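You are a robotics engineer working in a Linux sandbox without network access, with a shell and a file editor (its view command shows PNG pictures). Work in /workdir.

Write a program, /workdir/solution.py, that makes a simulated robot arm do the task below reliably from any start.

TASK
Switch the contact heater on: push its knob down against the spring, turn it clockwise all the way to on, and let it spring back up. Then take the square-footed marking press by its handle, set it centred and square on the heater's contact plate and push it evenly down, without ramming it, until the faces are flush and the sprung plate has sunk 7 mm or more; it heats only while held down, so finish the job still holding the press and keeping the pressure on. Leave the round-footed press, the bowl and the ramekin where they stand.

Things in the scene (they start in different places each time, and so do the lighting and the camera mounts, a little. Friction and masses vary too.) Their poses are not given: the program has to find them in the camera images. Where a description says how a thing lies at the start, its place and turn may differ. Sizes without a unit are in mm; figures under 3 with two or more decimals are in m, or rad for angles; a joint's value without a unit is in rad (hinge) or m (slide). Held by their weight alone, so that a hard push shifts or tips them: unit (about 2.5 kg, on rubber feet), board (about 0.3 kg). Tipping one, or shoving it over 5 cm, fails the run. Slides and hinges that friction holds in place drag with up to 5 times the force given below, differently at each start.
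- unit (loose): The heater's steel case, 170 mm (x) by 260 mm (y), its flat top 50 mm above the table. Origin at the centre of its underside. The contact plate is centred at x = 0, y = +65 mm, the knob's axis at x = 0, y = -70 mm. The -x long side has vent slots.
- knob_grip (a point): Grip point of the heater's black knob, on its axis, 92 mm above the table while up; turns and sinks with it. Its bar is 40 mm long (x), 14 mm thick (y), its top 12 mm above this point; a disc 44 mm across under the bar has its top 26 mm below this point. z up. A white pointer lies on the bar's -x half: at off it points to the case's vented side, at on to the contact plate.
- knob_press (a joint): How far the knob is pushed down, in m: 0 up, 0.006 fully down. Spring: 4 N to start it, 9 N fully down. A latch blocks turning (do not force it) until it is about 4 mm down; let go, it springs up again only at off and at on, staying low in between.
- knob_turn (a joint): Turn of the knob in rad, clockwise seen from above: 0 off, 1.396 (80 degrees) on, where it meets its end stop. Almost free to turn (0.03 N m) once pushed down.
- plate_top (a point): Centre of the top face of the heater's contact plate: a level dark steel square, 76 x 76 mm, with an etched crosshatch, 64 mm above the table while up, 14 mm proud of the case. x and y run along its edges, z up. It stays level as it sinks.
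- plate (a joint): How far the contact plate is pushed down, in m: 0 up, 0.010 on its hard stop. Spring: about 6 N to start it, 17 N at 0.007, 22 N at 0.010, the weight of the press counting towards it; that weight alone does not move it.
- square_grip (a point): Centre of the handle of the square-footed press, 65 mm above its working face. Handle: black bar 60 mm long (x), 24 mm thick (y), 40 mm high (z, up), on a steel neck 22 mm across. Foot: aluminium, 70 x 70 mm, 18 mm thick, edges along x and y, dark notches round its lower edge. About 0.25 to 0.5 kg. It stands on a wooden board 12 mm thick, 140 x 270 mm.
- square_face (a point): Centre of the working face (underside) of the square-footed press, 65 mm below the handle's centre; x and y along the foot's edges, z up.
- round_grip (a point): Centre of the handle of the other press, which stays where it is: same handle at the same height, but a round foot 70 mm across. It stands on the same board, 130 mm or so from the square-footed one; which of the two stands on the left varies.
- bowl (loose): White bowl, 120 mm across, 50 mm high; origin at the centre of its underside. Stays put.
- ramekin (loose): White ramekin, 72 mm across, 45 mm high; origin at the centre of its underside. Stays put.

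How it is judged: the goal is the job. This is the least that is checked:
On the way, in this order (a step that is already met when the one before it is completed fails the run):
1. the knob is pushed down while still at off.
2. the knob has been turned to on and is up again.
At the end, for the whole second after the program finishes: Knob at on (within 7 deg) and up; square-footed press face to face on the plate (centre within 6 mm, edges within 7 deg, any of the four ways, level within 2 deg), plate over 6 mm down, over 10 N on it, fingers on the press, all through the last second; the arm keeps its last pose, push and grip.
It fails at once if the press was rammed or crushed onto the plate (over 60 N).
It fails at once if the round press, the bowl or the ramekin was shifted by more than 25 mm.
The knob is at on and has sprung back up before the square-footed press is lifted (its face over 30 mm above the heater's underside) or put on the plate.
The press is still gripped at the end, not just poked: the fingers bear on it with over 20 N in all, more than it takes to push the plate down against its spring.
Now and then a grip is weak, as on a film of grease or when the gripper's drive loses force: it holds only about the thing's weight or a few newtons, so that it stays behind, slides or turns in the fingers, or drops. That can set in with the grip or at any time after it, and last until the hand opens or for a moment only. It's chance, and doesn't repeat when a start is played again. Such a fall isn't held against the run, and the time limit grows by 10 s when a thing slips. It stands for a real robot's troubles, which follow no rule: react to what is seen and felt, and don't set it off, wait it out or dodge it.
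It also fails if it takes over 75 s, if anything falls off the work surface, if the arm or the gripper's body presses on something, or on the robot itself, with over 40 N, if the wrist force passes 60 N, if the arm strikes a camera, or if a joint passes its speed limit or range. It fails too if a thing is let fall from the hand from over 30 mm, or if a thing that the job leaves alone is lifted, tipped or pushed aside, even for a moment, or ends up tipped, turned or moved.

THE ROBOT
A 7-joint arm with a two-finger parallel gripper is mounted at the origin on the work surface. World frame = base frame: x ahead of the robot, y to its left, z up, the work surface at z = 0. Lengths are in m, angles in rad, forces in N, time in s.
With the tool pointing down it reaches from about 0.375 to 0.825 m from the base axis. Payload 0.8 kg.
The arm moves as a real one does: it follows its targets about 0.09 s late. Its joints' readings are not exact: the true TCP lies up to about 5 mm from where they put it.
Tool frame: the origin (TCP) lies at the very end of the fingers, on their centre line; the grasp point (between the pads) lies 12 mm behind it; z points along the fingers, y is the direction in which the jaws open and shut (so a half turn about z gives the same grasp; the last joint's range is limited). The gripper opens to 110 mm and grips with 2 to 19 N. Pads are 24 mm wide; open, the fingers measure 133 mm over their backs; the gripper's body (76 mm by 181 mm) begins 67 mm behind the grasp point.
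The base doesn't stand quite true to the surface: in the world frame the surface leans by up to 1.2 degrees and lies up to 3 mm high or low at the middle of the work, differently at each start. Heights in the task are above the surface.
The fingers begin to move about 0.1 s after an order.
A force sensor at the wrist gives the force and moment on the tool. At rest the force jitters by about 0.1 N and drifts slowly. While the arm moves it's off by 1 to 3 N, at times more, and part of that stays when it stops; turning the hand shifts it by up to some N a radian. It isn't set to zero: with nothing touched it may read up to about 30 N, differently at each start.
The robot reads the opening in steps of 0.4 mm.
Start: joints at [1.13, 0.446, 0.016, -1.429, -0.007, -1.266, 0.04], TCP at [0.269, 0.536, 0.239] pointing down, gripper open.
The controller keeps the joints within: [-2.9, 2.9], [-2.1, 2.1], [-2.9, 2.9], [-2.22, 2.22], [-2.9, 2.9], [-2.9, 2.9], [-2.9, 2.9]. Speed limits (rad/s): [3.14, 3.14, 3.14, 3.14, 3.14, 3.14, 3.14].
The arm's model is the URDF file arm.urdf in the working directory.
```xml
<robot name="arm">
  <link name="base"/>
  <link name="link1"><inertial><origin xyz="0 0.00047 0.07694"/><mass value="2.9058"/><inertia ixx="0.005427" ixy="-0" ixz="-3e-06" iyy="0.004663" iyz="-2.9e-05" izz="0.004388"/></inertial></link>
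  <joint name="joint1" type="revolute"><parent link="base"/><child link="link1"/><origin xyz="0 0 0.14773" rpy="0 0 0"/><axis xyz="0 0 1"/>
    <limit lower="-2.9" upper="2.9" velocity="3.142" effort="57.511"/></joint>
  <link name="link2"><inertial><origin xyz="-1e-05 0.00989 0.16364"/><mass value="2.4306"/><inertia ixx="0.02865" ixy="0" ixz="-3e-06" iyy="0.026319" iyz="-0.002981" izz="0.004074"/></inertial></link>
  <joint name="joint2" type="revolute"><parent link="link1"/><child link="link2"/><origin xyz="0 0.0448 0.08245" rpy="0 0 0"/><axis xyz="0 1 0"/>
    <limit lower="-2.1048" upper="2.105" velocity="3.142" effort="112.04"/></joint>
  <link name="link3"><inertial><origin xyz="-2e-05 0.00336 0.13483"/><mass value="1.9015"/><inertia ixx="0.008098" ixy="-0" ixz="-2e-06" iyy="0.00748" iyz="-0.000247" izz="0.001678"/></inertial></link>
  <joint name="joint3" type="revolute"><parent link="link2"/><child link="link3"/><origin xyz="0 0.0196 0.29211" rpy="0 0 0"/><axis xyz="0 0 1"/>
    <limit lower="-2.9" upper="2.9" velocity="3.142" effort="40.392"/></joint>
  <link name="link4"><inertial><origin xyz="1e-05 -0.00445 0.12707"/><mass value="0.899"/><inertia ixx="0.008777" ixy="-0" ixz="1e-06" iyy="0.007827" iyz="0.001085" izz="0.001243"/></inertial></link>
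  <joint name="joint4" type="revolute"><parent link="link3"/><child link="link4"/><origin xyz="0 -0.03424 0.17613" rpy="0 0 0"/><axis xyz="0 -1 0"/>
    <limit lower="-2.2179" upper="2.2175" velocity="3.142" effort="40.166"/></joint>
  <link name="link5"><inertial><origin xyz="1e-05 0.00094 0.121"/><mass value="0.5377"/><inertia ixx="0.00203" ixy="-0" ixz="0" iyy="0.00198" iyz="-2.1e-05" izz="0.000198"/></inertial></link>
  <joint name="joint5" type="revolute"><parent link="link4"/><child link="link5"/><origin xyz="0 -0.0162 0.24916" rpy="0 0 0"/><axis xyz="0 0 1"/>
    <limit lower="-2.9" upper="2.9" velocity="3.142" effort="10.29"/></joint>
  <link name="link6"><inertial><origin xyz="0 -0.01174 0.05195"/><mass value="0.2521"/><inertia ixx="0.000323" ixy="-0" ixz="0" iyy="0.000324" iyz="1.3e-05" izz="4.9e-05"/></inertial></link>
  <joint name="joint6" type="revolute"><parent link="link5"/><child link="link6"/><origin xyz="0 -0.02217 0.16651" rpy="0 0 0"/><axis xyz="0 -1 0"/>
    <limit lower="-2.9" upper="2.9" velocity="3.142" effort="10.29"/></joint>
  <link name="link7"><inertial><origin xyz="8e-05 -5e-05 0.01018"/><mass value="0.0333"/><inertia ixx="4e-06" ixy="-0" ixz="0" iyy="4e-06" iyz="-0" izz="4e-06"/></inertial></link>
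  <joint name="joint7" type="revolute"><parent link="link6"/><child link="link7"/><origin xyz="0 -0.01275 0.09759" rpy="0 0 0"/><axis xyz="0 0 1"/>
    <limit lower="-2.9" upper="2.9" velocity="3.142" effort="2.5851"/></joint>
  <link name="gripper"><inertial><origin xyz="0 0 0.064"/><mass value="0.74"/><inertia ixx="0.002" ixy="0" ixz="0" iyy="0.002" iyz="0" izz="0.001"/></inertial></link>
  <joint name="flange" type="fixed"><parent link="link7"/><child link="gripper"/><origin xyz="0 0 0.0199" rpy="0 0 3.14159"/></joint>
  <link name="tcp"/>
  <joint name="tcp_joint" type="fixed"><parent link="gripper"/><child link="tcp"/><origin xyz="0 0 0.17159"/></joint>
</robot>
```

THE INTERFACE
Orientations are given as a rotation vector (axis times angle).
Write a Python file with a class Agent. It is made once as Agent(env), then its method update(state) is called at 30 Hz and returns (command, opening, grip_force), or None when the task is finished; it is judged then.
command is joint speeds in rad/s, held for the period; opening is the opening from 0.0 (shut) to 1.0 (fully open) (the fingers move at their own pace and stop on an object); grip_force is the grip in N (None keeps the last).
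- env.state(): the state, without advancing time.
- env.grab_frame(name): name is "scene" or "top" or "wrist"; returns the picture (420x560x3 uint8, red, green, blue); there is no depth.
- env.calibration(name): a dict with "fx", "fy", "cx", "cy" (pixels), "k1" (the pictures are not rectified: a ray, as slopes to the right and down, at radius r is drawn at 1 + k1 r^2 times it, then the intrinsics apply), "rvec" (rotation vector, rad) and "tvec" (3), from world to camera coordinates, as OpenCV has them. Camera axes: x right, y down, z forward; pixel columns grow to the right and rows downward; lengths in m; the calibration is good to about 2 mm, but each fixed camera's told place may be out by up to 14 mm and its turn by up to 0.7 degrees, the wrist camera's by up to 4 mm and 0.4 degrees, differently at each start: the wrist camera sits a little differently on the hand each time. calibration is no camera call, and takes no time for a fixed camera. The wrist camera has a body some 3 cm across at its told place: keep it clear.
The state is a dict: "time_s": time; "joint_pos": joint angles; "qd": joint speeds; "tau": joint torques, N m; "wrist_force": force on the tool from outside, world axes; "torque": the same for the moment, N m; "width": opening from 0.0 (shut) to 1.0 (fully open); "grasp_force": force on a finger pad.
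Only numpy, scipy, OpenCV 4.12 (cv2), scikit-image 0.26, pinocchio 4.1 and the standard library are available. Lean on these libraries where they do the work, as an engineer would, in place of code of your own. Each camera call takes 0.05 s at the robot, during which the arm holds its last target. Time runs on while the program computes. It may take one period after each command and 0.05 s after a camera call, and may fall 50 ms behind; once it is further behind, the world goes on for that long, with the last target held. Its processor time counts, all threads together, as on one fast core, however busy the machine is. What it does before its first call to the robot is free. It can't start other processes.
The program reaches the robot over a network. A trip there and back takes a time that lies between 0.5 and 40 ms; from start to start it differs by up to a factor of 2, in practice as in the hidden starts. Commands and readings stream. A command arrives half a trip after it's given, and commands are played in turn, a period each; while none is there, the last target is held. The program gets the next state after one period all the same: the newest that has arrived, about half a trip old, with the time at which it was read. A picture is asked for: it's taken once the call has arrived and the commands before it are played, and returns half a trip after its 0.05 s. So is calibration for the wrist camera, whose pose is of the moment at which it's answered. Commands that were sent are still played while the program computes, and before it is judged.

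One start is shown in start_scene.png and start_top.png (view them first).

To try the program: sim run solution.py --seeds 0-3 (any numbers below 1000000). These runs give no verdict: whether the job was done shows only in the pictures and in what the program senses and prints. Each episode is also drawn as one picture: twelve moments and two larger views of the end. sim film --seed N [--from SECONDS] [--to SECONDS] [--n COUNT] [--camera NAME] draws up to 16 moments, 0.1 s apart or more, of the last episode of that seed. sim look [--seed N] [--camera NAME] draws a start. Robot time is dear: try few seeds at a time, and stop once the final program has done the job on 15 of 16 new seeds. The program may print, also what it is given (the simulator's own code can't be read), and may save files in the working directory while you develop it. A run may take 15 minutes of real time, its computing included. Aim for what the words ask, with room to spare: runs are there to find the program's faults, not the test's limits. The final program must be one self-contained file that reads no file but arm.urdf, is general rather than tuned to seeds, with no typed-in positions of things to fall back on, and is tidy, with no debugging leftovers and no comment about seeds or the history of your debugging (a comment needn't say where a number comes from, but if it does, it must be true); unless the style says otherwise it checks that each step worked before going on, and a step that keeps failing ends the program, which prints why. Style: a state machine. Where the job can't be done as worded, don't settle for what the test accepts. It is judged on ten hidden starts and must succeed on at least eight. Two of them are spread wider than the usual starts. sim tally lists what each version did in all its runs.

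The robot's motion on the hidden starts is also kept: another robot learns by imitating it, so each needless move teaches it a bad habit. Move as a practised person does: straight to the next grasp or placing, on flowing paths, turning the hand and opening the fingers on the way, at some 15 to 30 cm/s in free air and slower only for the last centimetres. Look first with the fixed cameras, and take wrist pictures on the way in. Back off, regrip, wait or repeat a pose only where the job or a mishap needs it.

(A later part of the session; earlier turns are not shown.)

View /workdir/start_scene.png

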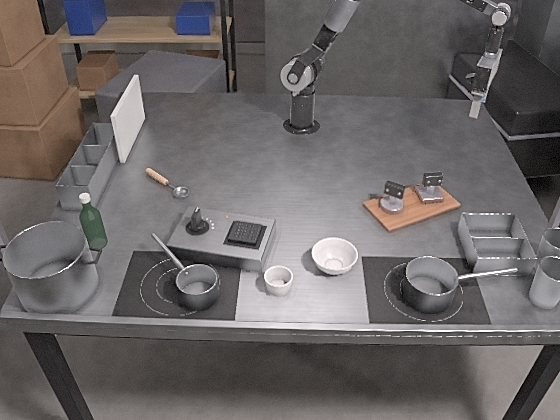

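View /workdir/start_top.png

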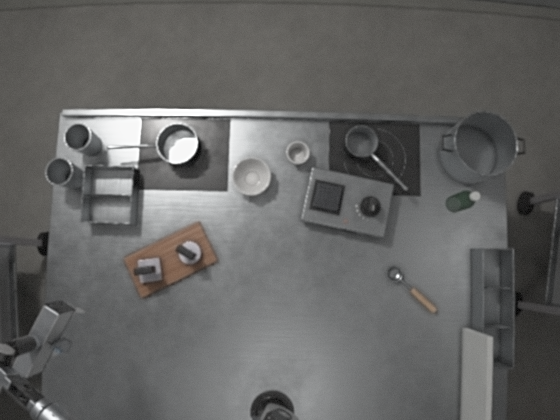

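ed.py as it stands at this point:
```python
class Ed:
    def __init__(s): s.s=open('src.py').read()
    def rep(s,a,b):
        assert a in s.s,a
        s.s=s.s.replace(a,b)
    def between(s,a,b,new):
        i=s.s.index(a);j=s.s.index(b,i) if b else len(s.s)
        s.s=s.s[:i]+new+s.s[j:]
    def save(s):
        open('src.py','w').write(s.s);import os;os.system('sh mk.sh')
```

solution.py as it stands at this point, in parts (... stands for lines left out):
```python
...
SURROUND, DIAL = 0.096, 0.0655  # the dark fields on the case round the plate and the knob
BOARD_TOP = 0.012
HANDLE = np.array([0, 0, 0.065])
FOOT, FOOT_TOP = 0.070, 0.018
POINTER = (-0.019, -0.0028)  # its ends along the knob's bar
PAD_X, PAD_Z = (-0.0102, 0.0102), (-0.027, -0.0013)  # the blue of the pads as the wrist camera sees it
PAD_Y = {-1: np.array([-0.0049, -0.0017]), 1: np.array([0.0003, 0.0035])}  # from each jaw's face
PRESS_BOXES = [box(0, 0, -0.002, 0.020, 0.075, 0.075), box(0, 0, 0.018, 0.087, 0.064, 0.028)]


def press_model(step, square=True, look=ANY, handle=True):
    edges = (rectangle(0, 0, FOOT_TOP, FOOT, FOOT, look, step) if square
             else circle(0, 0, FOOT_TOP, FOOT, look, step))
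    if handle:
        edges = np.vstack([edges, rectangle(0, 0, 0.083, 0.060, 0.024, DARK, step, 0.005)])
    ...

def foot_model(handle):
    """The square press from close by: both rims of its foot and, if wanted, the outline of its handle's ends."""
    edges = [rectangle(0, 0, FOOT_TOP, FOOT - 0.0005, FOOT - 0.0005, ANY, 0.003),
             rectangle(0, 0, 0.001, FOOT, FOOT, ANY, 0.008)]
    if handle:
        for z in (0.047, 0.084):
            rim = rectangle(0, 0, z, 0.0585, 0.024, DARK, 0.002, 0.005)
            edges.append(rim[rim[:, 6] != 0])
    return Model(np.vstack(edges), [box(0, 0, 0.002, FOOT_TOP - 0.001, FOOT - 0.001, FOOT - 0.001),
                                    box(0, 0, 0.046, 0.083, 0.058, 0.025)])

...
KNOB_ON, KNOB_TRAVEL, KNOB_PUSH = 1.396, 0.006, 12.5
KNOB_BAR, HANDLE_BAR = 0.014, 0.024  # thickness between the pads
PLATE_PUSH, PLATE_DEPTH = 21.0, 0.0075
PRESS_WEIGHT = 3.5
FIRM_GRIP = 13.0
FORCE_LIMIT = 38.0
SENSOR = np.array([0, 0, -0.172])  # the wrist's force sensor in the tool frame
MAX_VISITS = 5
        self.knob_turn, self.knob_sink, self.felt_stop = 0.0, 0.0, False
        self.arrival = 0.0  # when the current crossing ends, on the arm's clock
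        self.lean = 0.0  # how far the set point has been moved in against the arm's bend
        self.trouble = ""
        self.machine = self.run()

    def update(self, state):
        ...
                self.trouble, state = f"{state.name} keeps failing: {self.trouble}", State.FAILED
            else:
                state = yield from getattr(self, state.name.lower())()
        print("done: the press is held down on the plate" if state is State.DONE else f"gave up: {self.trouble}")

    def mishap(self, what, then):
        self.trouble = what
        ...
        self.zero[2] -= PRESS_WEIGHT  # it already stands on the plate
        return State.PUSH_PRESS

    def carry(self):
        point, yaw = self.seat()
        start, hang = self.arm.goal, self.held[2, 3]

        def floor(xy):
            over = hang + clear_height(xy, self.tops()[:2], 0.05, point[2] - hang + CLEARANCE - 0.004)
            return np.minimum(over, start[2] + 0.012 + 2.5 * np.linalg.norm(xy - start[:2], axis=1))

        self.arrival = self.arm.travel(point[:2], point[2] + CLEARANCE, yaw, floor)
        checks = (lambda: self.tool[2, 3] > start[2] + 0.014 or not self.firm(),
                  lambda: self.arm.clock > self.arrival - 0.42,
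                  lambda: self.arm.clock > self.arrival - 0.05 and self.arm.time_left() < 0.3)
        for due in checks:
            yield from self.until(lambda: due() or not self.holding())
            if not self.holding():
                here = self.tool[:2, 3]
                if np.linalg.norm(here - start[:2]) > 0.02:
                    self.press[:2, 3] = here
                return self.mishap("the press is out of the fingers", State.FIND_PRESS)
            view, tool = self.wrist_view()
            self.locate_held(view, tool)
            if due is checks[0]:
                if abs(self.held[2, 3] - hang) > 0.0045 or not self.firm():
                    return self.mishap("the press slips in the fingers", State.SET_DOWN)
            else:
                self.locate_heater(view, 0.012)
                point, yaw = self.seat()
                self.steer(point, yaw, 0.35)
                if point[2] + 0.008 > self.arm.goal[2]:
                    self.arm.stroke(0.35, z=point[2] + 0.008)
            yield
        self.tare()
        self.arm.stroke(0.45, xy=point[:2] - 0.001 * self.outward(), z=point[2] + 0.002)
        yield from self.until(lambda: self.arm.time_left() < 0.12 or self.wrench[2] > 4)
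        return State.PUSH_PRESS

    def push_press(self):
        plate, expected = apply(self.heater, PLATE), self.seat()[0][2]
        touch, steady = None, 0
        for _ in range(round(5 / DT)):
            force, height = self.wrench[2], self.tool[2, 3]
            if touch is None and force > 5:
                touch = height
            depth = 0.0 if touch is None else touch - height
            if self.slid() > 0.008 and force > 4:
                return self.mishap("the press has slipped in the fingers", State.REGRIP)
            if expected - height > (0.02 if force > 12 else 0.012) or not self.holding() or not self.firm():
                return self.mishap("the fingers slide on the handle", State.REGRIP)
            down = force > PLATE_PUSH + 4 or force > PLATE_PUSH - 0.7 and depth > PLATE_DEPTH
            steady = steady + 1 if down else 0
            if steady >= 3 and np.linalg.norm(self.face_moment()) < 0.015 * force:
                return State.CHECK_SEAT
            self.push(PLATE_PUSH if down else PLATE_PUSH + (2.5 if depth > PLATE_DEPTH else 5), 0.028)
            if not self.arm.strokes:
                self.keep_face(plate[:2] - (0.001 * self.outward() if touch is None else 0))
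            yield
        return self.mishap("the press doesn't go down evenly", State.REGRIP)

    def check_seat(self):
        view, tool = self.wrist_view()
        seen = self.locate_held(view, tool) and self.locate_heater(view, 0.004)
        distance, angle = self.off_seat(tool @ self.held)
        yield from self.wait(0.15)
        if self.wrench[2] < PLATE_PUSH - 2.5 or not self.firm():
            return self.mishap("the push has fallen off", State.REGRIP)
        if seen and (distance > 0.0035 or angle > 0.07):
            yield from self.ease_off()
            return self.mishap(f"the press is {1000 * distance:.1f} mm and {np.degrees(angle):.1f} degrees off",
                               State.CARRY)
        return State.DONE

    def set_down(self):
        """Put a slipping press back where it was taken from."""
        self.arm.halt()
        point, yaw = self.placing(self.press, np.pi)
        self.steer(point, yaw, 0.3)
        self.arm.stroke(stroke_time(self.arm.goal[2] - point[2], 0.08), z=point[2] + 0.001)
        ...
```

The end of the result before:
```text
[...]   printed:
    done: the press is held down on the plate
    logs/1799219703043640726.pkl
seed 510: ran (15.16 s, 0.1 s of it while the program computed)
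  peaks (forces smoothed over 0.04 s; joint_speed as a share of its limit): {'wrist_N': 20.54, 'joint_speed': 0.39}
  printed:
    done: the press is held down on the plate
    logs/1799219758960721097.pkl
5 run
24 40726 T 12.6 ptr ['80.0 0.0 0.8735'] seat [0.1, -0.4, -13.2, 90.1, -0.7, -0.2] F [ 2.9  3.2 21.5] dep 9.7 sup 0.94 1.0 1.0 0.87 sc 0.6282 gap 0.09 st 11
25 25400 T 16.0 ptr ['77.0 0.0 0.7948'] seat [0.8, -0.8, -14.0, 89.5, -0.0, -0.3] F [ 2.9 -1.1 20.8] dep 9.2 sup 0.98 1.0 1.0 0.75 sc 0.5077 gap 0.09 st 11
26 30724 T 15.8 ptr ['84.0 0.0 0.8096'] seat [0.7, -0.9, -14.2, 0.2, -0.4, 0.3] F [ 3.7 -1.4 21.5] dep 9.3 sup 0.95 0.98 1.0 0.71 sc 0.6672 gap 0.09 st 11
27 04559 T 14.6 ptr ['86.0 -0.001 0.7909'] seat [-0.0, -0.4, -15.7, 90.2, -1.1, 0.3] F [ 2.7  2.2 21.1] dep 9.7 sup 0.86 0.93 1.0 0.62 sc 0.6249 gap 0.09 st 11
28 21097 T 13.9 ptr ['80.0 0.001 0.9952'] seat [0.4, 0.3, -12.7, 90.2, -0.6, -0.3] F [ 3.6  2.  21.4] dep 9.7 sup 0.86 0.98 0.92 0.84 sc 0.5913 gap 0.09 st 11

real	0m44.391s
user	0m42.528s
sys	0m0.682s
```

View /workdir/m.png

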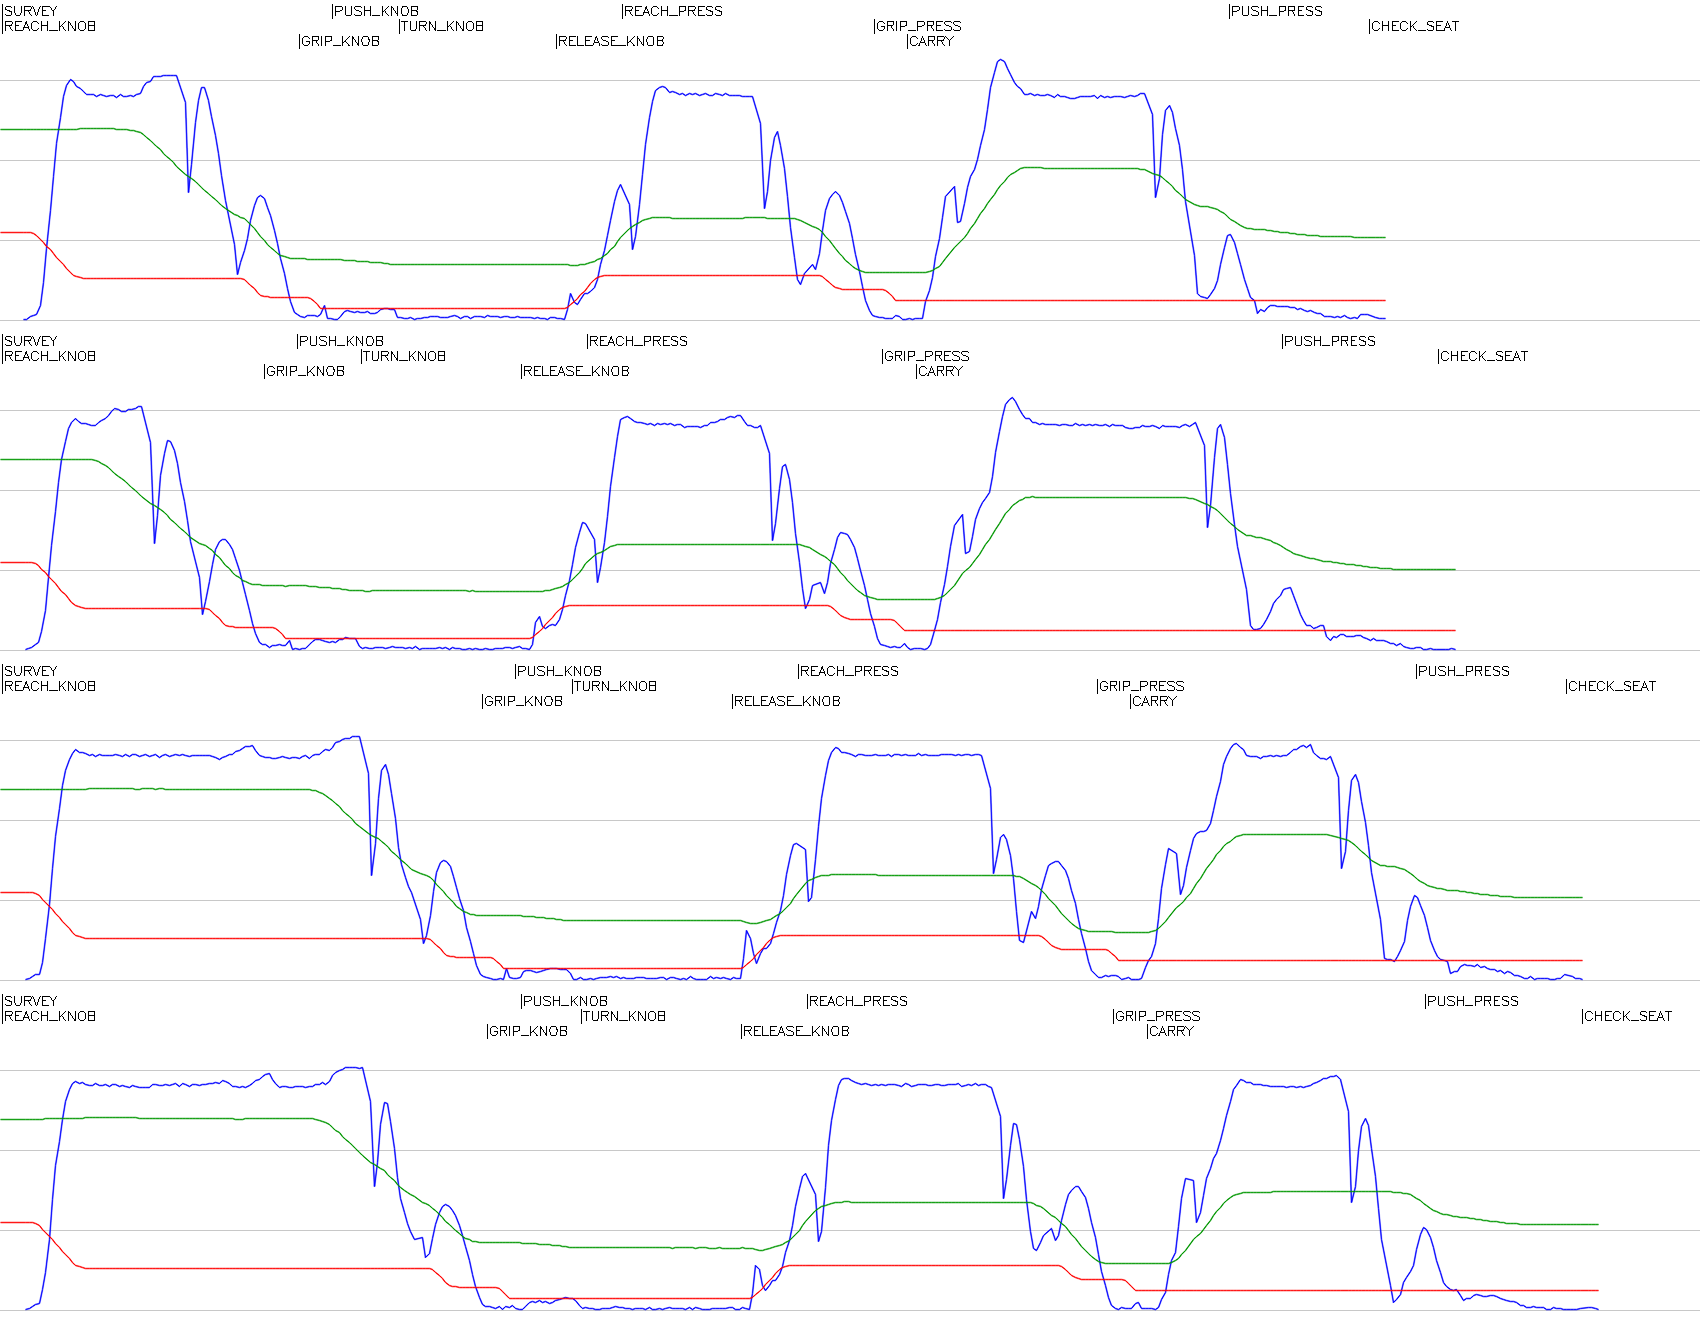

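```bash
cd /workdir; python - <<'E'
from ed import Ed
e=Ed()
e.rep("FOOT, FOOT_TOP = 0.070, 0.018\n","FOOT, FOOT_TOP = 0.070, 0.018\nFOOT_RIM = 0.069  # across the foot's top, inside its bevel\n")
e.rep("rectangle(0, 0, FOOT_TOP, FOOT, FOOT, look, step)","rectangle(0, 0, FOOT_TOP, FOOT_RIM, FOOT_RIM, look, step)")
e.rep("circle(0, 0, FOOT_TOP, FOOT, look","circle(0, 0, FOOT_TOP, FOOT_RIM, look")
e.rep("FOOT - 0.0005, FOOT - 0.0005","FOOT_RIM, FOOT_RIM")
e.rep("FOOT - 0.001, FOOT - 0.001","FOOT_RIM, FOOT_RIM")
e.between("    def carry(self)","    def set_down",'''    def carry(self):
        point, yaw = self.seat()
        start, hang = self.arm.goal, self.held[2, 3]

        def floor(xy):
            over = hang + clear_height(xy, self.tops()[:2], 0.05, point[2] - hang + CLEARANCE - 0.008)
            return np.minimum(over, start[2] + 0.012 + 2.5 * np.linalg.norm(xy - start[:2], axis=1))

        self.arrival = self.arm.travel(point[:2], point[2] + CLEARANCE, yaw, floor)
        yield from self.until(lambda: self.tool[2, 3] > start[2] + 0.014 or not self.firm())
        if self.holding():
            self.locate_held(*self.wrist_view())
            if abs(self.held[2, 3] - hang) > 0.0045 or not self.firm():
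                return self.mishap("the press slips in the fingers", State.SET_DOWN)
        for due, above in ((-0.42, 0.008), (0.05, 0.002)):
            yield
            yield from self.until(lambda: self.arm.clock > self.arrival + due or not self.holding())
            if not self.holding():
                if np.linalg.norm(self.tool[:2, 3] - start[:2]) > 0.02:
                    self.press[:2, 3] = self.tool[:2, 3]
                return self.mishap("the press is out of the fingers", State.FIND_PRESS)
            view, tool = self.wrist_view()
            self.locate_held(view, tool)
            self.locate_heater(view, 0.012)
            point, yaw = self.seat()
            self.steer(point[:2] - TOUCH_LEAD * self.outward(), yaw, 0.35)
            if point[2] + above > self.arm.goal[2]:
                self.arm.stroke(0.35, z=point[2] + above)
            else:
                self.arm.stroke(0.55, max(0.0, self.arrival - 0.15 - self.arm.clock), z=point[2] + above)
        self.tare()
        yield from self.until(lambda: self.arm.time_left() < 0.25 or self.wrench[2] > 4)
        return State.PUSH_PRESS

    def push_press(self):
        plate, expected = apply(self.heater, PLATE)[:2], self.seat()[0][2]
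        touch, steady = None, 0
        for _ in range(round(5 / DT)):
            force, height = self.wrench[2], self.tool[2, 3]
            if touch is None and force > 5:
                touch = height
            depth = 0.0 if touch is None else touch - height
            if self.slid() > 0.009 and touch is not None:
                return self.mishap("the press has slipped in the fingers", State.REGRIP)
            sliding = expected - height > 0.014 if touch is None else depth > (0.018 if force > 12 else 0.008)
            if sliding or not self.holding() or not self.firm():
                return self.mishap("the fingers slide on the handle", State.REGRIP)
            down = force > PLATE_PUSH + 4 or (force > PLATE_PUSH - 0.7 and depth > PLATE_DEPTH)
            steady = steady + 1 if down else 0
            flush = np.linalg.norm(self.face_moment()) < 0.015 * force  # bearing within 15 mm of the centre
            if steady >= 3 and flush:
                self.depth = depth
                return State.CHECK_SEAT
            self.push(PLATE_PUSH if down else PLATE_PUSH + (2.5 if depth > PLATE_DEPTH else 5), 0.028)
            if not self.arm.strokes:
                self.keep_face(plate - TOUCH_LEAD * self.outward() if touch is None else plate)
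            yield
        return self.mishap("the press doesn't go down evenly", State.REGRIP)

    def check_seat(self):
        view, tool = self.wrist_view()
        seen = self.locate_held(view, tool) and self.locate_heater(view, 0.004)
        distance, angle = self.off_seat(tool @ self.held)
        seat = f"{1000 * distance:.1f} mm and {np.degrees(angle):.1f} degrees off"
        yield from self.wait(0.15)
        if self.wrench[2] < PLATE_PUSH - 2.5 or not self.firm():
            return self.mishap("the push has fallen off", State.REGRIP)
        if seen and (distance > 0.0035 or angle > 0.07):
            yield from self.ease_off()
            return self.mishap(f"the press is {seat}", State.CARRY)
        print(f"done: press {seat} ({'seen' if seen else 'by reckoning'}), "
              f"pushed {1000 * self.depth:.1f} mm down with {self.wrench[2]:.1f} N")
        return State.DONE

''')
e.rep('''        print("done: the press is held down on the plate" if state is State.DONE else f"gave up: {self.trouble}")
''','''        if state is State.FAILED:
            print(f"gave up: {self.trouble}")
''')
e.rep("PRESS_WEIGHT = 3.5\n","PRESS_WEIGHT = 3.5\nTOUCH_LEAD = 0.001  # the first touch bends the arm outwards by about this much\n")
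e.rep("        self.trouble = \"\"\n","        self.depth = 0.0  # the hand's travel since the press touched the plate\n        self.trouble = \"\"\n")
e.s='''"""Switch the contact heater on, then hold the square-footed press down on its plate.

A fixed camera finds the heater and the presses. Wrist pictures taken on the way in refine
their poses by fitting edge models, and the wrist force guides the pushing and the turning.
Agent is the state machine. Units are m, rad, N and s; poses are 4 x 4 transforms.
"""
'''+e.s
e.save()
E
cat solution.py; python -m pyflakes solution.py; awk 'length>120' solution.py
```

```text
"""Switch the contact heater on, then hold the square-footed press down on its plate.

A fixed camera finds the heater and the presses. Wrist pictures taken on the way in refine
their poses by fitting edge models, and the wrist force guides the pushing and the turning.
Agent is the state machine. Units are m, rad, N and s; poses are 4 x 4 transforms.
"""
from collections import Counter, namedtuple
from enum import Enum, auto
from itertools import chain, permutations, product

import cv2
import numpy as np
import pinocchio as pin
from scipy.interpolate import CubicHermiteSpline
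from scipy.ndimage import maximum_filter1d
from scipy.spatial import ConvexHull
from skimage.feature import peak_local_max

cv2.setNumThreads(1)

# ---------------------------------------------------------------- geometry


def pose(xyz=(0, 0, 0), yaw=0.0):
    """Homogeneous transform of a level frame."""
    T = np.eye(4)
    c, s = np.cos(yaw), np.sin(yaw)
    T[:2, :2] = [[c, -s], [s, c]]
    T[:3, 3] = xyz
    return T


def apply(T, points):
    return np.asarray(points) @ T[:3, :3].T + T[:3, 3]


def yaw_of(T):
    return np.arctan2(T[1, 0], T[0, 0])


def wrap(angle, period=2 * np.pi):
    return (angle + period / 2) % period - period / 2


def nudged(T, step):
    """T shifted by step[:3] and turned by step[3:] about its own origin, in world axes."""
    out = T.copy()
    out[:3, :3] = pin.exp3(np.asarray(step[3:], float)) @ T[:3, :3]
    out[:3, 3] += step[:3]
    return out


# ---------------------------------------------------------------- shape models

ANY, DARK, COOL = range(3)  # how a face differs from what lies outside its edge
Model = namedtuple("Model", "edges boxes")  # edge rows: point, tangent, outward, look


def rectangle(cx, cy, z, sx, sy, look, step, margin=0.003):
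    """Edge samples round a level rectangle, leaving out its corners."""
    rows = []
    for ox, oy in ((1, 0), (-1, 0), (0, 1), (0, -1)):
        half = (sy if ox else sx) / 2 - margin
        for u in np.linspace(-half, half, max(2, round(2 * half / step) + 1)):
            rows.append([cx + ox * sx / 2 - oy * u, cy + oy * sy / 2 + ox * u, z,
                         -oy, ox, 0, ox, oy, 0, look])
    return np.array(rows)


def circle(cx, cy, z, diameter, look, step):
    angles = np.linspace(0, 2 * np.pi, round(np.pi * diameter / step), endpoint=False)
    return np.array([[cx + diameter / 2 * c, cy + diameter / 2 * s, z, -s, c, 0, c, s, 0, look]
                     for c, s in zip(np.cos(angles), np.sin(angles))])


def box(cx, cy, z0, z1, sx, sy):
    return np.array([[cx - sx / 2, cy - sy / 2, z0], [cx + sx / 2, cy + sy / 2, z1]])


def hidden(points, eye, boxes):
    """Which points lie behind one of the axis-aligned boxes, seen from eye."""
    ray = (eye - points)[:, None, None, :] + 1e-12
    t = (np.asarray(boxes)[None] - points[:, None, None, :]) / ray
    near, far = t.min(2).max(2), t.max(2).min(2)
    return (far > np.maximum(near, 0.004)).any(1)


KNOB = np.array([0, -0.070, 0.092])
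PLATE = np.array([0, 0.065, 0.064])
CASE, CASE_TOP = np.array([0.170, 0.260]), 0.050
SURROUND, DIAL = 0.096, 0.0655  # the dark fields on the case round the plate and the knob
BOARD_TOP = 0.012
HANDLE = np.array([0, 0, 0.065])
FOOT, FOOT_TOP = 0.070, 0.018
FOOT_RIM = 0.069  # across the foot's top, inside its bevel
POINTER = (-0.019, -0.0028)  # its ends along the knob's bar
PAD_X, PAD_Z = (-0.0102, 0.0102), (-0.027, -0.0013)  # the blue of the pads as the wrist camera sees it
PAD_Y = {-1: np.array([-0.0049, -0.0017]), 1: np.array([0.0003, 0.0035])}  # from each jaw's face
PRESS_BOXES = [box(0, 0, -0.002, 0.020, 0.075, 0.075), box(0, 0, 0.018, 0.087, 0.064, 0.028)]


def heater_model(step, knob_turned=False, case=True):
    edges = [rectangle(*PLATE[:2], CASE_TOP, SURROUND, SURROUND, DARK, step),
             circle(*KNOB[:2], CASE_TOP, DIAL, DARK, step)]
    if case:
        edges.append(rectangle(0, 0, CASE_TOP, *(CASE - 0.002), ANY, 4 * step, 0.015))
    bar = (0.024, 0.044) if knob_turned else (0.042, 0.016)
    return Model(np.vstack(edges), [box(*PLATE[:2], CASE_TOP, PLATE[2], 0.080, 0.080),
                                    box(*KNOB[:2], CASE_TOP, 0.066, 0.038, 0.038),
                                    box(*KNOB[:2], CASE_TOP, 0.105, *bar)])


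def press_model(step, square=True, look=ANY, handle=True):
    edges = (rectangle(0, 0, FOOT_TOP, FOOT_RIM, FOOT_RIM, look, step) if square
             else circle(0, 0, FOOT_TOP, FOOT_RIM, look, step))
    if handle:
        edges = np.vstack([edges, rectangle(0, 0, 0.083, 0.060, 0.024, DARK, step, 0.005)])
    return Model(edges, [box(0, 0, 0.044, 0.083, 0.061, 0.025), box(0, 0, FOOT_TOP, 0.044, 0.022, 0.022)])


def foot_model(handle):
    """The square press from close by: both rims of its foot and, if wanted, the outline of its handle's ends."""
    edges = [rectangle(0, 0, FOOT_TOP, FOOT_RIM, FOOT_RIM, ANY, 0.003),
             rectangle(0, 0, 0.001, FOOT, FOOT, ANY, 0.008)]
    if handle:
        for z in (0.047, 0.084):
            rim = rectangle(0, 0, z, 0.0585, 0.024, DARK, 0.002, 0.005)
            edges.append(rim[rim[:, 6] != 0])
    return Model(np.vstack(edges), [box(0, 0, 0.002, FOOT_TOP - 0.001, FOOT_RIM, FOOT_RIM),
                                    box(0, 0, 0.046, 0.083, 0.058, 0.025)])


def finger_boxes(gap):
    """The room that the fingers and their carriages take up, in the tool frame."""
    return [b for s in (-1, 1) for b in (box(0, s * (gap / 2 + 0.005), -0.035, 0.002, 0.028, 0.014),
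                                         box(0, s * (gap / 2 + 0.014), -0.080, -0.025, 0.036, 0.030),
                                         box(0, s * (gap / 2 + 0.045), -0.150, -0.086, 0.046, 0.090))]


# ---------------------------------------------------------------- pictures

PICTURE_SIZE = np.array([560, 420])
Fit = namedtuple("Fit", "pose support count")


def camera_pose(calibration):
    T = np.eye(4)
    T[:3, :3], T[:3, 3] = cv2.Rodrigues(calibration["rvec"])[0], calibration["tvec"]
    return np.linalg.inv(T)


class Camera:
    """A placed camera, with the (pose, boxes) of the things that screen its view."""

    def __init__(self, calibration, place, screens=()):
        c = calibration
        self.focal, self.centre, self.k1 = np.array([c["fx"], c["fy"]]), np.array([c["cx"], c["cy"]]), c["k1"]
        self.place, self.screens = place, list(screens)

    def project(self, points):
        p = (points - self.place[:3, 3]) @ self.place[:3, :3]
        ray = p[..., :2] / np.maximum(p[..., 2:], 1e-3)
        ray = ray * (1 + self.k1 * np.minimum((ray ** 2).sum(-1, keepdims=True), 2))
        return ray * self.focal + self.centre

    def visible(self, model, T):
        """The model's edge samples in plain sight: points, pixels, outward normals, looks."""
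        edges, eye = model.edges, self.place[:3, 3]
        points = apply(T, edges[:, :3])
        pixels = self.project(points)
        keep = ((pixels > 4) & (pixels < PICTURE_SIZE - 5)).all(1)
        for frame, boxes in [(T, model.boxes)] + self.screens:
            if len(boxes):
                back = np.linalg.inv(frame)
                keep &= ~hidden(apply(back, points), apply(back, eye), boxes)
        edges, points, pixels = edges[keep], points[keep], pixels[keep]
        along = self.project(points + 1e-3 * edges[:, 3:6] @ T[:3, :3].T) - pixels
        outward = self.project(points + 1e-3 * edges[:, 6:9] @ T[:3, :3].T) - pixels
        normals = along[:, ::-1] * [1, -1] / np.linalg.norm(along, axis=1, keepdims=True)
        normals *= np.where((normals * outward).sum(1, keepdims=True) < 0, -1, 1)
        return edges[:, :3], pixels, normals, edges[:, 9].astype(int)


class View(Camera):
    """A camera's picture, in which shape models are searched for and fitted."""

    def __init__(self, image, calibration, place, screens=()):
        super().__init__(calibration, place, screens)
        red, green, blue = cv2.split(cv2.GaussianBlur(image, (3, 3), 0.7).astype(np.float32) + 12)
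        self.light = red + green + blue
        self.warmth = 3 * (red - blue) / self.light
        layers = ((self.light, 1 / cv2.blur(self.light, (13, 13))), (self.warmth, 1))
        self.slopes = cv2.merge([cv2.Sobel(layer, cv2.CV_32F, dx, 1 - dx, scale=0.125) * gain
                                 for layer, gain in layers for dx in (1, 0)])

    def strength(self, pixels, normals, looks):
        """Edge strength at pixels (sample, try, 2) across each sample's normal."""
        g = cv2.remap(self.slopes, pixels.astype(np.float32), None, cv2.INTER_LINEAR)
        nx, ny = normals.astype(np.float32).T[:, :, None]
        light, warmth = g[..., 0] * nx + g[..., 1] * ny, g[..., 2] * nx + g[..., 3] * ny
        out = np.sqrt(light * light + 2 * warmth * warmth)
        for look, value in ((DARK, light), (COOL, 2 * warmth)):
            out[looks == look] = np.maximum(value[looks == look], 0)
        return out

    def search(self, model, guess, reach, turns, step, axes=np.eye(3)[:2]):
        """Best shift of the guess along the axes (up to reach) and turn about the vertical: (score, pose)."""
        span = np.arange(-round(reach / step), round(reach / step) + 1, dtype=np.float32) * step
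        shifts = np.stack(np.meshgrid(*[span] * len(axes)), -1).reshape(-1, len(axes))
        best = (0.0, guess)
        for turn in turns:
            T = nudged(guess, [0, 0, 0, 0, 0, turn])
            local, pixels, normals, looks = self.visible(model, T)
            if len(local) < 12:
                continue
            points = apply(T, local)
            rates = np.stack([self.project(points + reach * axis) - self.project(points - reach * axis)
                              for axis in axes], 1) / (2 * reach)
            tries = pixels[:, None].astype(np.float32) + shifts @ rates.astype(np.float32)
            edge = self.strength(tries, normals, looks)
            scores = (edge / (edge + 0.06)).sum(0) / max(len(local), 0.6 * len(model.edges))
            i = scores.argmax()
            if scores[i] > best[0]:
                best = (float(scores[i]), nudged(T, [*shifts[i] @ axes, 0, 0, 0]))
        return best

    def fit(self, model, guess, spread, reaches=(5, 3, 2, 2), tolerance=0.8):
        """Robust edge fit; spread is the prior's deviation from the guess in shift and turn."""
        T, support, count = guess, 0.0, 0
        for reach in reaches:
            local, pixels, normals, looks = self.visible(model, T)
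            count = len(local)
            if count < 8:
                return Fit(guess, 0.0, count)
            span = np.arange(-reach, reach + 0.01, 0.25)
            edge = self.strength(pixels[:, None] + span[:, None] * normals[:, None], normals, looks)
            peak = edge.max(1, keepdims=True)
            centre = span[(edge * np.exp(-0.5 * (span / reach) ** 2)).argmax(1)]
            crest = np.maximum(edge - 0.6 * peak, 0) * (np.abs(span - centre[:, None]) <= 1.25) + 1e-9
            miss = (crest * span).sum(1) / crest.sum(1)
            trust = np.clip(peak[:, 0] / 0.06, 0, 1) ** 2
            J = np.stack([((self.project(apply(nudged(T, 1e-4 * axis), local)) - pixels) * normals).sum(1)
                          for axis in np.eye(6)], 1) / 1e-4
            away = np.r_[T[:3, 3] - guess[:3, 3], pin.log3(T[:3, :3] @ guess[:3, :3].T)]
            stiffness, step = 1 / np.square(spread), np.zeros(6)
            for _ in range(4):
                weight = trust / (1 + ((miss - J @ step) / (0.25 * reach)) ** 2)
                step = np.linalg.solve(J.T @ (J * weight[:, None]) + np.diag(stiffness),
                                       J.T @ (weight * miss) - stiffness * away)
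            T = nudged(T, step)
            support = np.mean((np.abs(miss - J @ step) < tolerance) & (peak[:, 0] > 0.025))
        return Fit(T, float(support), count)


CELL = 0.004
GRID = np.stack(np.meshgrid(np.arange(0.2, 0.95, CELL), np.arange(-0.8, 0.8, CELL), indexing="ij"), -1)
IN_REACH = np.abs(np.linalg.norm(GRID, axis=-1) - 0.6) < 0.3


def ground_map(view, layer, z):
    """A layer of the picture redrawn on GRID, for things at height z."""
    pixels = view.project(np.dstack([GRID, np.full(GRID.shape[:2], z)]))
    return cv2.remap(layer, pixels.astype(np.float32), None, cv2.INTER_LINEAR, borderMode=cv2.BORDER_REPLICATE)


def find_heater(view):
    """The heater in an overview: a dark square with a dark disc at the right distance."""
    light = np.log(ground_map(view, view.light, CASE_TOP))

    def darkness(size):
        return cv2.GaussianBlur(light, (0, 0), 0.55 * size / CELL) - cv2.GaussianBlur(light, (0, 0), 0.3 * size / CELL)

    def guesses(blobs, part, partners, partner):
        """Poses with one part on a dark blob, turned so that the other lies on something dark too."""
        yaws = np.radians(np.arange(0, 360, 3))
        offsets = (part[1] - partner[1]) / CELL * np.c_[np.sin(yaws), -np.cos(yaws)]
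        for cell in peak_local_max(blobs * IN_REACH, min_distance=8, num_peaks=10):
            ring = np.clip(np.round(cell + offsets).astype(int), 0, np.array(light.shape) - 1)
            dark = partners[ring[:, 0], ring[:, 1]]
            peaks = np.flatnonzero(dark == maximum_filter1d(dark, 15, mode="wrap"))
            for yaw in yaws[peaks[np.argsort(-dark[peaks])[:3]]]:
                yield pose([*GRID[tuple(cell)], 0], yaw) @ pose([0, -part[1], 0])

    squares, discs, model = darkness(SURROUND), darkness(DIAL), heater_model(0.012)
    found = [view.search(model, guess, 0.018, np.radians([-5, 0, 5]), 0.003)
             for guess in chain(guesses(squares, PLATE, discs, KNOB), guesses(discs, KNOB, squares, PLATE))]
    score, T = max(found, key=lambda f: f[0], default=(0, None))
    return view.fit(model, T, [0.02, 0.02, 1e-4, 1e-4, 1e-4, 0.1], (2, 2)).pose if score > 0.5 else None


def find_presses(view):
    """The two presses on the wooden board in an overview: (square, round) poses."""
    warmth = ground_map(view, view.warmth, BOARD_TOP + FOOT_TOP)
    usual, high = np.percentile(warmth[IN_REACH], [50, 99])
    wood = (warmth > usual + 0.3 * (high - usual)) & IN_REACH
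    outlines = cv2.findContours(wood.astype(np.uint8), cv2.RETR_EXTERNAL, cv2.CHAIN_APPROX_SIMPLE)[0]
    if not outlines:
        return None
    board = np.zeros(wood.shape, np.uint8)
    cv2.fillConvexPoly(board, cv2.convexHull(max(outlines, key=cv2.contourArea)), 1)
    holes = cv2.GaussianBlur((board & ~wood).astype(np.float32), (0, 0), 0.02 / CELL)
    cells = peak_local_max(holes, min_distance=round(0.06 / CELL), num_peaks=3, threshold_abs=0.3)
    turns = np.radians(np.arange(0, 180, 10))
    squares, rounds = ([view.search(press_model(0.008, square, COOL), pose([*GRID[tuple(cell)], BOARD_TOP]),
                                    0.018, turns, 0.002) for cell in cells] for square in (True, False))
    pairs = [(squares[i][0] + rounds[j][0], squares[i][1], rounds[j][1]) for i, j in permutations(range(len(cells)), 2)]
    score, *presses = max(pairs, key=lambda pair: pair[0], default=(0,))
< truncated lines 308-763 >
...height(xy, self.tops(), 0.03, 0.1) - 0.006, slack=0.006)

    def steer(self, point, yaw, seconds):
        """Bend the current move towards a better known goal; returns the time that this takes at least."""
        least = max(stroke_time(np.linalg.norm(point[:2] - self.arm.goal[:2])),
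                    stroke_time(yaw - self.arm.goal[5], TURN_RATE))
        self.arm.stroke(max(seconds, least), xy=point[:2], yaw=yaw)
        return least

    def home_in(self, grasp, visible, locate, reach, thickness):
        """Refine a grasp in wrist pictures on the way in and go down to it; returns what went wrong, if anything."""
        yield from self.until(lambda: self.arm.clock > self.arrival - 0.42 and visible())
        for _ in range(3):
            if locate(self.wrist_view()[0], reach):
                break
            yield from self.wait(0.25)
        else:
            return "it can't be made out in the wrist picture"
        yield
        point, yaw = grasp()
        delay = max(0.0, self.arrival - self.arm.clock - 0.2, self.steer(point, yaw, 0.45) - 0.3)
        self.arm.stroke(0.85, delay, z=point[2] - GRASP_DEPTH)
        yield from self.wait(delay + 0.25)
        self.tare()
        if locate(self.wrist_view()[0], 0.006):
            point, yaw = grasp()
            self.steer(point, yaw, 0.4)
            self.arm.stroke(0.45, z=point[2] - GRASP_DEPTH)
        self.gap = thickness + 0.014
        yield from self.until(lambda: self.wrench[2] > 8)
        if self.arm.strokes:
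            self.arm.halt()
            self.gap = thickness + 0.032
            self.arm.stroke(0.5, z=self.tool[2, 3] + 0.03)
            yield from self.finish_strokes()
            return "the fingers met something on the way down"
        yield
        self.tare()
        return None

    # ------------------------------------------------------------ states

    def survey(self):
        if self.mount is None:
            self.lens = self.env.calibration("wrist")
            told = np.linalg.inv(self.tool) @ camera_pose(self.lens)
            self.mount = calibrate_mount(self.env.grab_frame("wrist"), self.lens, told, self.width)
        for name in ("top", "scene"):
            calibration = self.env.calibration(name)
            view = View(self.env.grab_frame(name), calibration, camera_pose(calibration))
            if self.heater is None:
                self.heater = find_heater(view)
            if self.press is None:
                self.press, self.other_press = find_presses(view) or (None, None)
            if self.heater is not None and self.press is not None:
                return State.REACH_KNOB
        yield
        return self.mishap("the fixed cameras don't show the heater and both presses", State.SURVEY)

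    def reach_knob(self):
        self.gap = KNOB_BAR + 0.038
        self.head_for(*self.knob_grasp())
        before, outline = self.heater, heater_model(0.012)
        fault = yield from self.home_in(self.knob_grasp, lambda: self.in_sight(outline, self.heater),
                                        self.locate_heater, 0.04, KNOB_BAR)
        # The fixed camera's error is much the same at the board as at the heater.
        shift = np.r_[self.heater[:2, 3] - before[:2, 3], 0, 0, 0, 0]
        self.press, self.other_press = nudged(self.press, shift), nudged(self.other_press, shift)
        return self.mishap(f"knob: {fault}", State.REACH_KNOB) if fault else State.GRIP_KNOB

    def grip_knob(self):
        self.felt_stop = False
        if (yield from self.close_on(KNOB_BAR)):
            return State.PUSH_KNOB
        if abs(self.width - KNOB_BAR) > 0.004:
            return self.mishap("the fingers missed the knob's bar", State.RELEASE_KNOB)
        yield from self.let_go(KNOB_BAR)
        return self.mishap("no firm grip on the knob", State.GRIP_KNOB)

    def push_knob(self):
        top = self.tool[2, 3] + self.knob_sink
        for _ in range(round(3 / DT)):
            sunk = top - self.tool[2, 3]
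            if self.wrench[2] > KNOB_PUSH - 2 and sunk > KNOB_TRAVEL - 0.0015:
                return State.TURN_KNOB
            if sunk > KNOB_TRAVEL + 0.006:
                break
            self.push(KNOB_PUSH + 3, 0.025)
            self.give_way()
            yield
        return self.mishap("the knob didn't go down to its stop", State.RELEASE_KNOB)

    def turn_knob(self):
        yaw, left = self.arm.goal[5], KNOB_ON - self.knob_turn
        height, drag = self.tool[2, 3], self.wrench[5]
        duration = stroke_time(left, 1.3)
        self.arm.stroke(duration, yaw=yaw - left + 0.025)
        self.arm.stroke(1.0, max(0.0, duration - 0.35), yaw=yaw - left - 0.12)
        while self.arm.strokes:
            self.push(KNOB_PUSH, 0.008)
            self.give_way()
            yield
            near_stop = wrap(yaw_of(self.tool) - yaw + left) < 0.1
            if not near_stop:
                drag += 0.25 * (self.wrench[5] - drag)
            if self.wrench[5] - drag > (0.12 if near_stop else 0.3):
                self.felt_stop = near_stop and self.width < KNOB_BAR + 0.001
                break
            if height - self.tool[2, 3] > 0.006 or self.width > KNOB_BAR + 0.003:
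                break
        self.arm.halt()
        self.knob_turn += wrap(yaw - yaw_of(self.tool))
        return State.RELEASE_KNOB if self.felt_stop else self.mishap("the knob's end stop wasn't felt", State.RELEASE_KNOB)

    def release_knob(self):
        self.arm.stroke(0.3, z=self.arm.goal[2] + KNOB_TRAVEL)
        yield from self.let_go(KNOB_BAR)
        self.gap = HANDLE_BAR + 0.032
        self.head_for(*(self.press_grasp() if self.felt_stop else self.knob_grasp()))
        yield from self.until(lambda: self.tool[2, 3] > self.tops()[0][2])
        view = self.wrist_view()[0]
        self.locate_heater(view, 0.006)
        reading = read_knob(view, self.heater)
        self.knob_turn, self.knob_sink = reading or (self.knob_turn, 0.0 if self.felt_stop else KNOB_TRAVEL)
        short, low = (0.17, 0.0045) if self.felt_stop else (0.07, 0.0025)
        if self.knob_turn > KNOB_ON - short and self.knob_sink < low:
            if not self.felt_stop:
                self.arm.halt()
            return State.REACH_PRESS
        self.arm.halt()
        self.knob_turn = np.clip(self.knob_turn, 0, KNOB_ON)
        return self.mishap(f"the knob is at {np.degrees(self.knob_turn):.0f} degrees, "
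                           f"{1000 * self.knob_sink:.0f} mm down", State.REACH_KNOB)

    def reach_press(self):
        self.gap = HANDLE_BAR + 0.032
        if not self.arm.strokes:
            self.head_for(*self.press_grasp())
        outline = press_model(0.008)
        fault = yield from self.home_in(self.press_grasp, lambda: self.in_sight(outline, self.press),
                                        self.locate_press, 0.028, HANDLE_BAR)
        return self.mishap(f"press: {fault}", State.FIND_PRESS) if fault else State.GRIP_PRESS

    def grip_press(self):
        gripped = yield from self.close_on(HANDLE_BAR)
        self.held = np.linalg.inv(self.tool) @ self.press
        if not gripped:
            return self.mishap("no firm grip on the handle", State.REGRIP if self.holding() else State.FIND_PRESS)
        distance, angle = self.off_seat(self.press)
        if distance > 0.003 or angle > 0.05:
            return State.CARRY
        self.zero[2] -= PRESS_WEIGHT  # it already stands on the plate
        return State.PUSH_PRESS

    def carry(self):
        point, yaw = self.seat()
        start, hang = self.arm.goal, self.held[2, 3]

        def floor(xy):
            over = hang + clear_height(xy, self.tops()[:2], 0.05, point[2] - hang + CLEARANCE - 0.008)
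            return np.minimum(over, start[2] + 0.012 + 2.5 * np.linalg.norm(xy - start[:2], axis=1))

        self.arrival = self.arm.travel(point[:2], point[2] + CLEARANCE, yaw, floor)
        yield from self.until(lambda: self.tool[2, 3] > start[2] + 0.014 or not self.firm())
        if self.holding():
            self.locate_held(*self.wrist_view())
            if abs(self.held[2, 3] - hang) > 0.0045 or not self.firm():
                return self.mishap("the press slips in the fingers", State.SET_DOWN)
        for due, above in ((-0.42, 0.008), (0.05, 0.002)):
            yield
            yield from self.until(lambda: self.arm.clock > self.arrival + due or not self.holding())
            if not self.holding():
                if np.linalg.norm(self.tool[:2, 3] - start[:2]) > 0.02:
                    self.press[:2, 3] = self.tool[:2, 3]
                return self.mishap("the press is out of the fingers", State.FIND_PRESS)
            view, tool = self.wrist_view()
            self.locate_held(view, tool)
            self.locate_heater(view, 0.012)
            point, yaw = self.seat()
            self.steer(point[:2] - TOUCH_LEAD * self.outward(), yaw, 0.35)
            if point[2] + above > self.arm.goal[2]:
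                self.arm.stroke(0.35, z=point[2] + above)
            else:
                self.arm.stroke(0.55, max(0.0, self.arrival - 0.15 - self.arm.clock), z=point[2] + above)
        self.tare()
        yield from self.until(lambda: self.arm.time_left() < 0.25 or self.wrench[2] > 4)
        return State.PUSH_PRESS

    def push_press(self):
        plate, expected = apply(self.heater, PLATE)[:2], self.seat()[0][2]
        touch, steady = None, 0
        for _ in range(round(5 / DT)):
            force, height = self.wrench[2], self.tool[2, 3]
            if touch is None and force > 5:
                touch = height
            depth = 0.0 if touch is None else touch - height
            if self.slid() > 0.009 and touch is not None:
                return self.mishap("the press has slipped in the fingers", State.REGRIP)
            sliding = expected - height > 0.014 if touch is None else depth > (0.018 if force > 12 else 0.008)
            if sliding or not self.holding() or not self.firm():
                return self.mishap("the fingers slide on the handle", State.REGRIP)
            down = force > PLATE_PUSH + 4 or (force > PLATE_PUSH - 0.7 and depth > PLATE_DEPTH)
            steady = steady + 1 if down else 0
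            flush = np.linalg.norm(self.face_moment()) < 0.015 * force  # bearing within 15 mm of the centre
            if steady >= 3 and flush:
                self.depth = depth
                return State.CHECK_SEAT
            self.push(PLATE_PUSH if down else PLATE_PUSH + (2.5 if depth > PLATE_DEPTH else 5), 0.028)
            if not self.arm.strokes:
                self.keep_face(plate - TOUCH_LEAD * self.outward() if touch is None else plate)
            yield
        return self.mishap("the press doesn't go down evenly", State.REGRIP)

    def check_seat(self):
        view, tool = self.wrist_view()
        seen = self.locate_held(view, tool) and self.locate_heater(view, 0.004)
        distance, angle = self.off_seat(tool @ self.held)
        seat = f"{1000 * distance:.1f} mm and {np.degrees(angle):.1f} degrees off"
        yield from self.wait(0.15)
        if self.wrench[2] < PLATE_PUSH - 2.5 or not self.firm():
            return self.mishap("the push has fallen off", State.REGRIP)
        if seen and (distance > 0.0035 or angle > 0.07):
            yield from self.ease_off()
            return self.mishap(f"the press is {seat}", State.CARRY)
        print(f"done: press {seat} ({'seen' if seen else 'by reckoning'}), "
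              f"pushed {1000 * self.depth:.1f} mm down with {self.wrench[2]:.1f} N")
        return State.DONE

    def set_down(self):
        """Put a slipping press back where it was taken from."""
        self.arm.halt()
        point, yaw = self.placing(self.press, np.pi)
        self.steer(point, yaw, 0.3)
        self.arm.stroke(stroke_time(self.arm.goal[2] - point[2], 0.08), z=point[2] + 0.001)
        yield from self.finish_strokes()
        self.tare()
        for _ in range(round(0.25 / DT)):
            if self.wrench[2] > 1.5:
                break
            self.push(8, 0.015)
            yield
        return State.REGRIP if self.holding() else State.FIND_PRESS

    def regrip(self):
        """Ease off, open the fingers round the standing press and centre them on its handle again."""
        yield from self.ease_off()
        yield from self.let_go(HANDLE_BAR)
        self.arm.stroke(0.4, z=self.press_grasp()[0][2] - GRASP_DEPTH, tilt=(0, 0))
        yield from self.finish_strokes()
        if not self.locate_press(self.wrist_view()[0], 0.012):
            return self.mishap("the press isn't between the fingers", State.FIND_PRESS)
        point, yaw = self.press_grasp()
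        self.gap = HANDLE_BAR + 0.014
        self.steer(point, yaw, 0.25)
        self.arm.stroke(0.25, z=point[2] - GRASP_DEPTH)
        yield from self.finish_strokes()
        self.tare()
        return State.GRIP_PRESS

    def find_press(self):
        """Look from above for a press that was lost near its last known place."""
        self.arm.halt()
        self.gap = FULL_GAP
        centre, model = self.press[:2, 3].copy(), press_model(0.008)
        for height, reach in ((0.18, 1), (0.27, 2)):
            yaw = self.arm.goal[5]
            self.arm.travel(centre - 0.03 * np.array([np.cos(yaw), np.sin(yaw)]), height, yaw,
                            lambda xy: clear_height(xy, self.tops(), 0.05, 0.1))
            yield from self.finish_strokes()
            view, found = self.wrist_view()[0], []
            for tile in product(range(-reach, reach + 1), repeat=2):
                spot = centre + 0.06 * np.array(tile)
                for z in self.resting_heights(spot):
                    found.append(view.search(model, pose([*spot, z]), 0.03, np.radians(np.arange(0, 180, 10)), 0.003))
            found.sort(key=lambda f: -f[0])
            for _, guess in found[:4]:
                if self.fit_press(view, guess, 0.05):
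                    if np.linalg.norm(self.press[:2, 3] - self.other_press[:2, 3]) < 0.04:
                        self.other_press[:2, 3] = centre  # the two were mixed up
                    return State.REACH_PRESS
        return self.mishap("no upright square-footed press near where it was lost; it may have toppled", State.FAILED)

    def resting_heights(self, spot):
        """Heights at which a press might stand near a spot: on the table or board, the case or the plate."""
        local = apply(np.linalg.inv(self.heater), [*spot, 0])[:2]
        outside = (np.abs(local) - CASE / 2).max()
        levels = ((BOARD_TOP / 2, outside > -0.01), (CASE_TOP, outside < 0.03),
                  (PLATE[2], np.abs(local - PLATE[:2]).max() < 0.07))
        return [self.heater[2, 3] + z for z, possible in levels if possible]
        return self.fit_press(view, view.search(press_model(0.008), self.press, reach, turns, min(0.0025, reach / 6))[1])
        return State.RELEASE_KNOB if self.felt_stop else self.mishap("the knob's end stop wasn't felt", State.RELEASE_KNOB)
```

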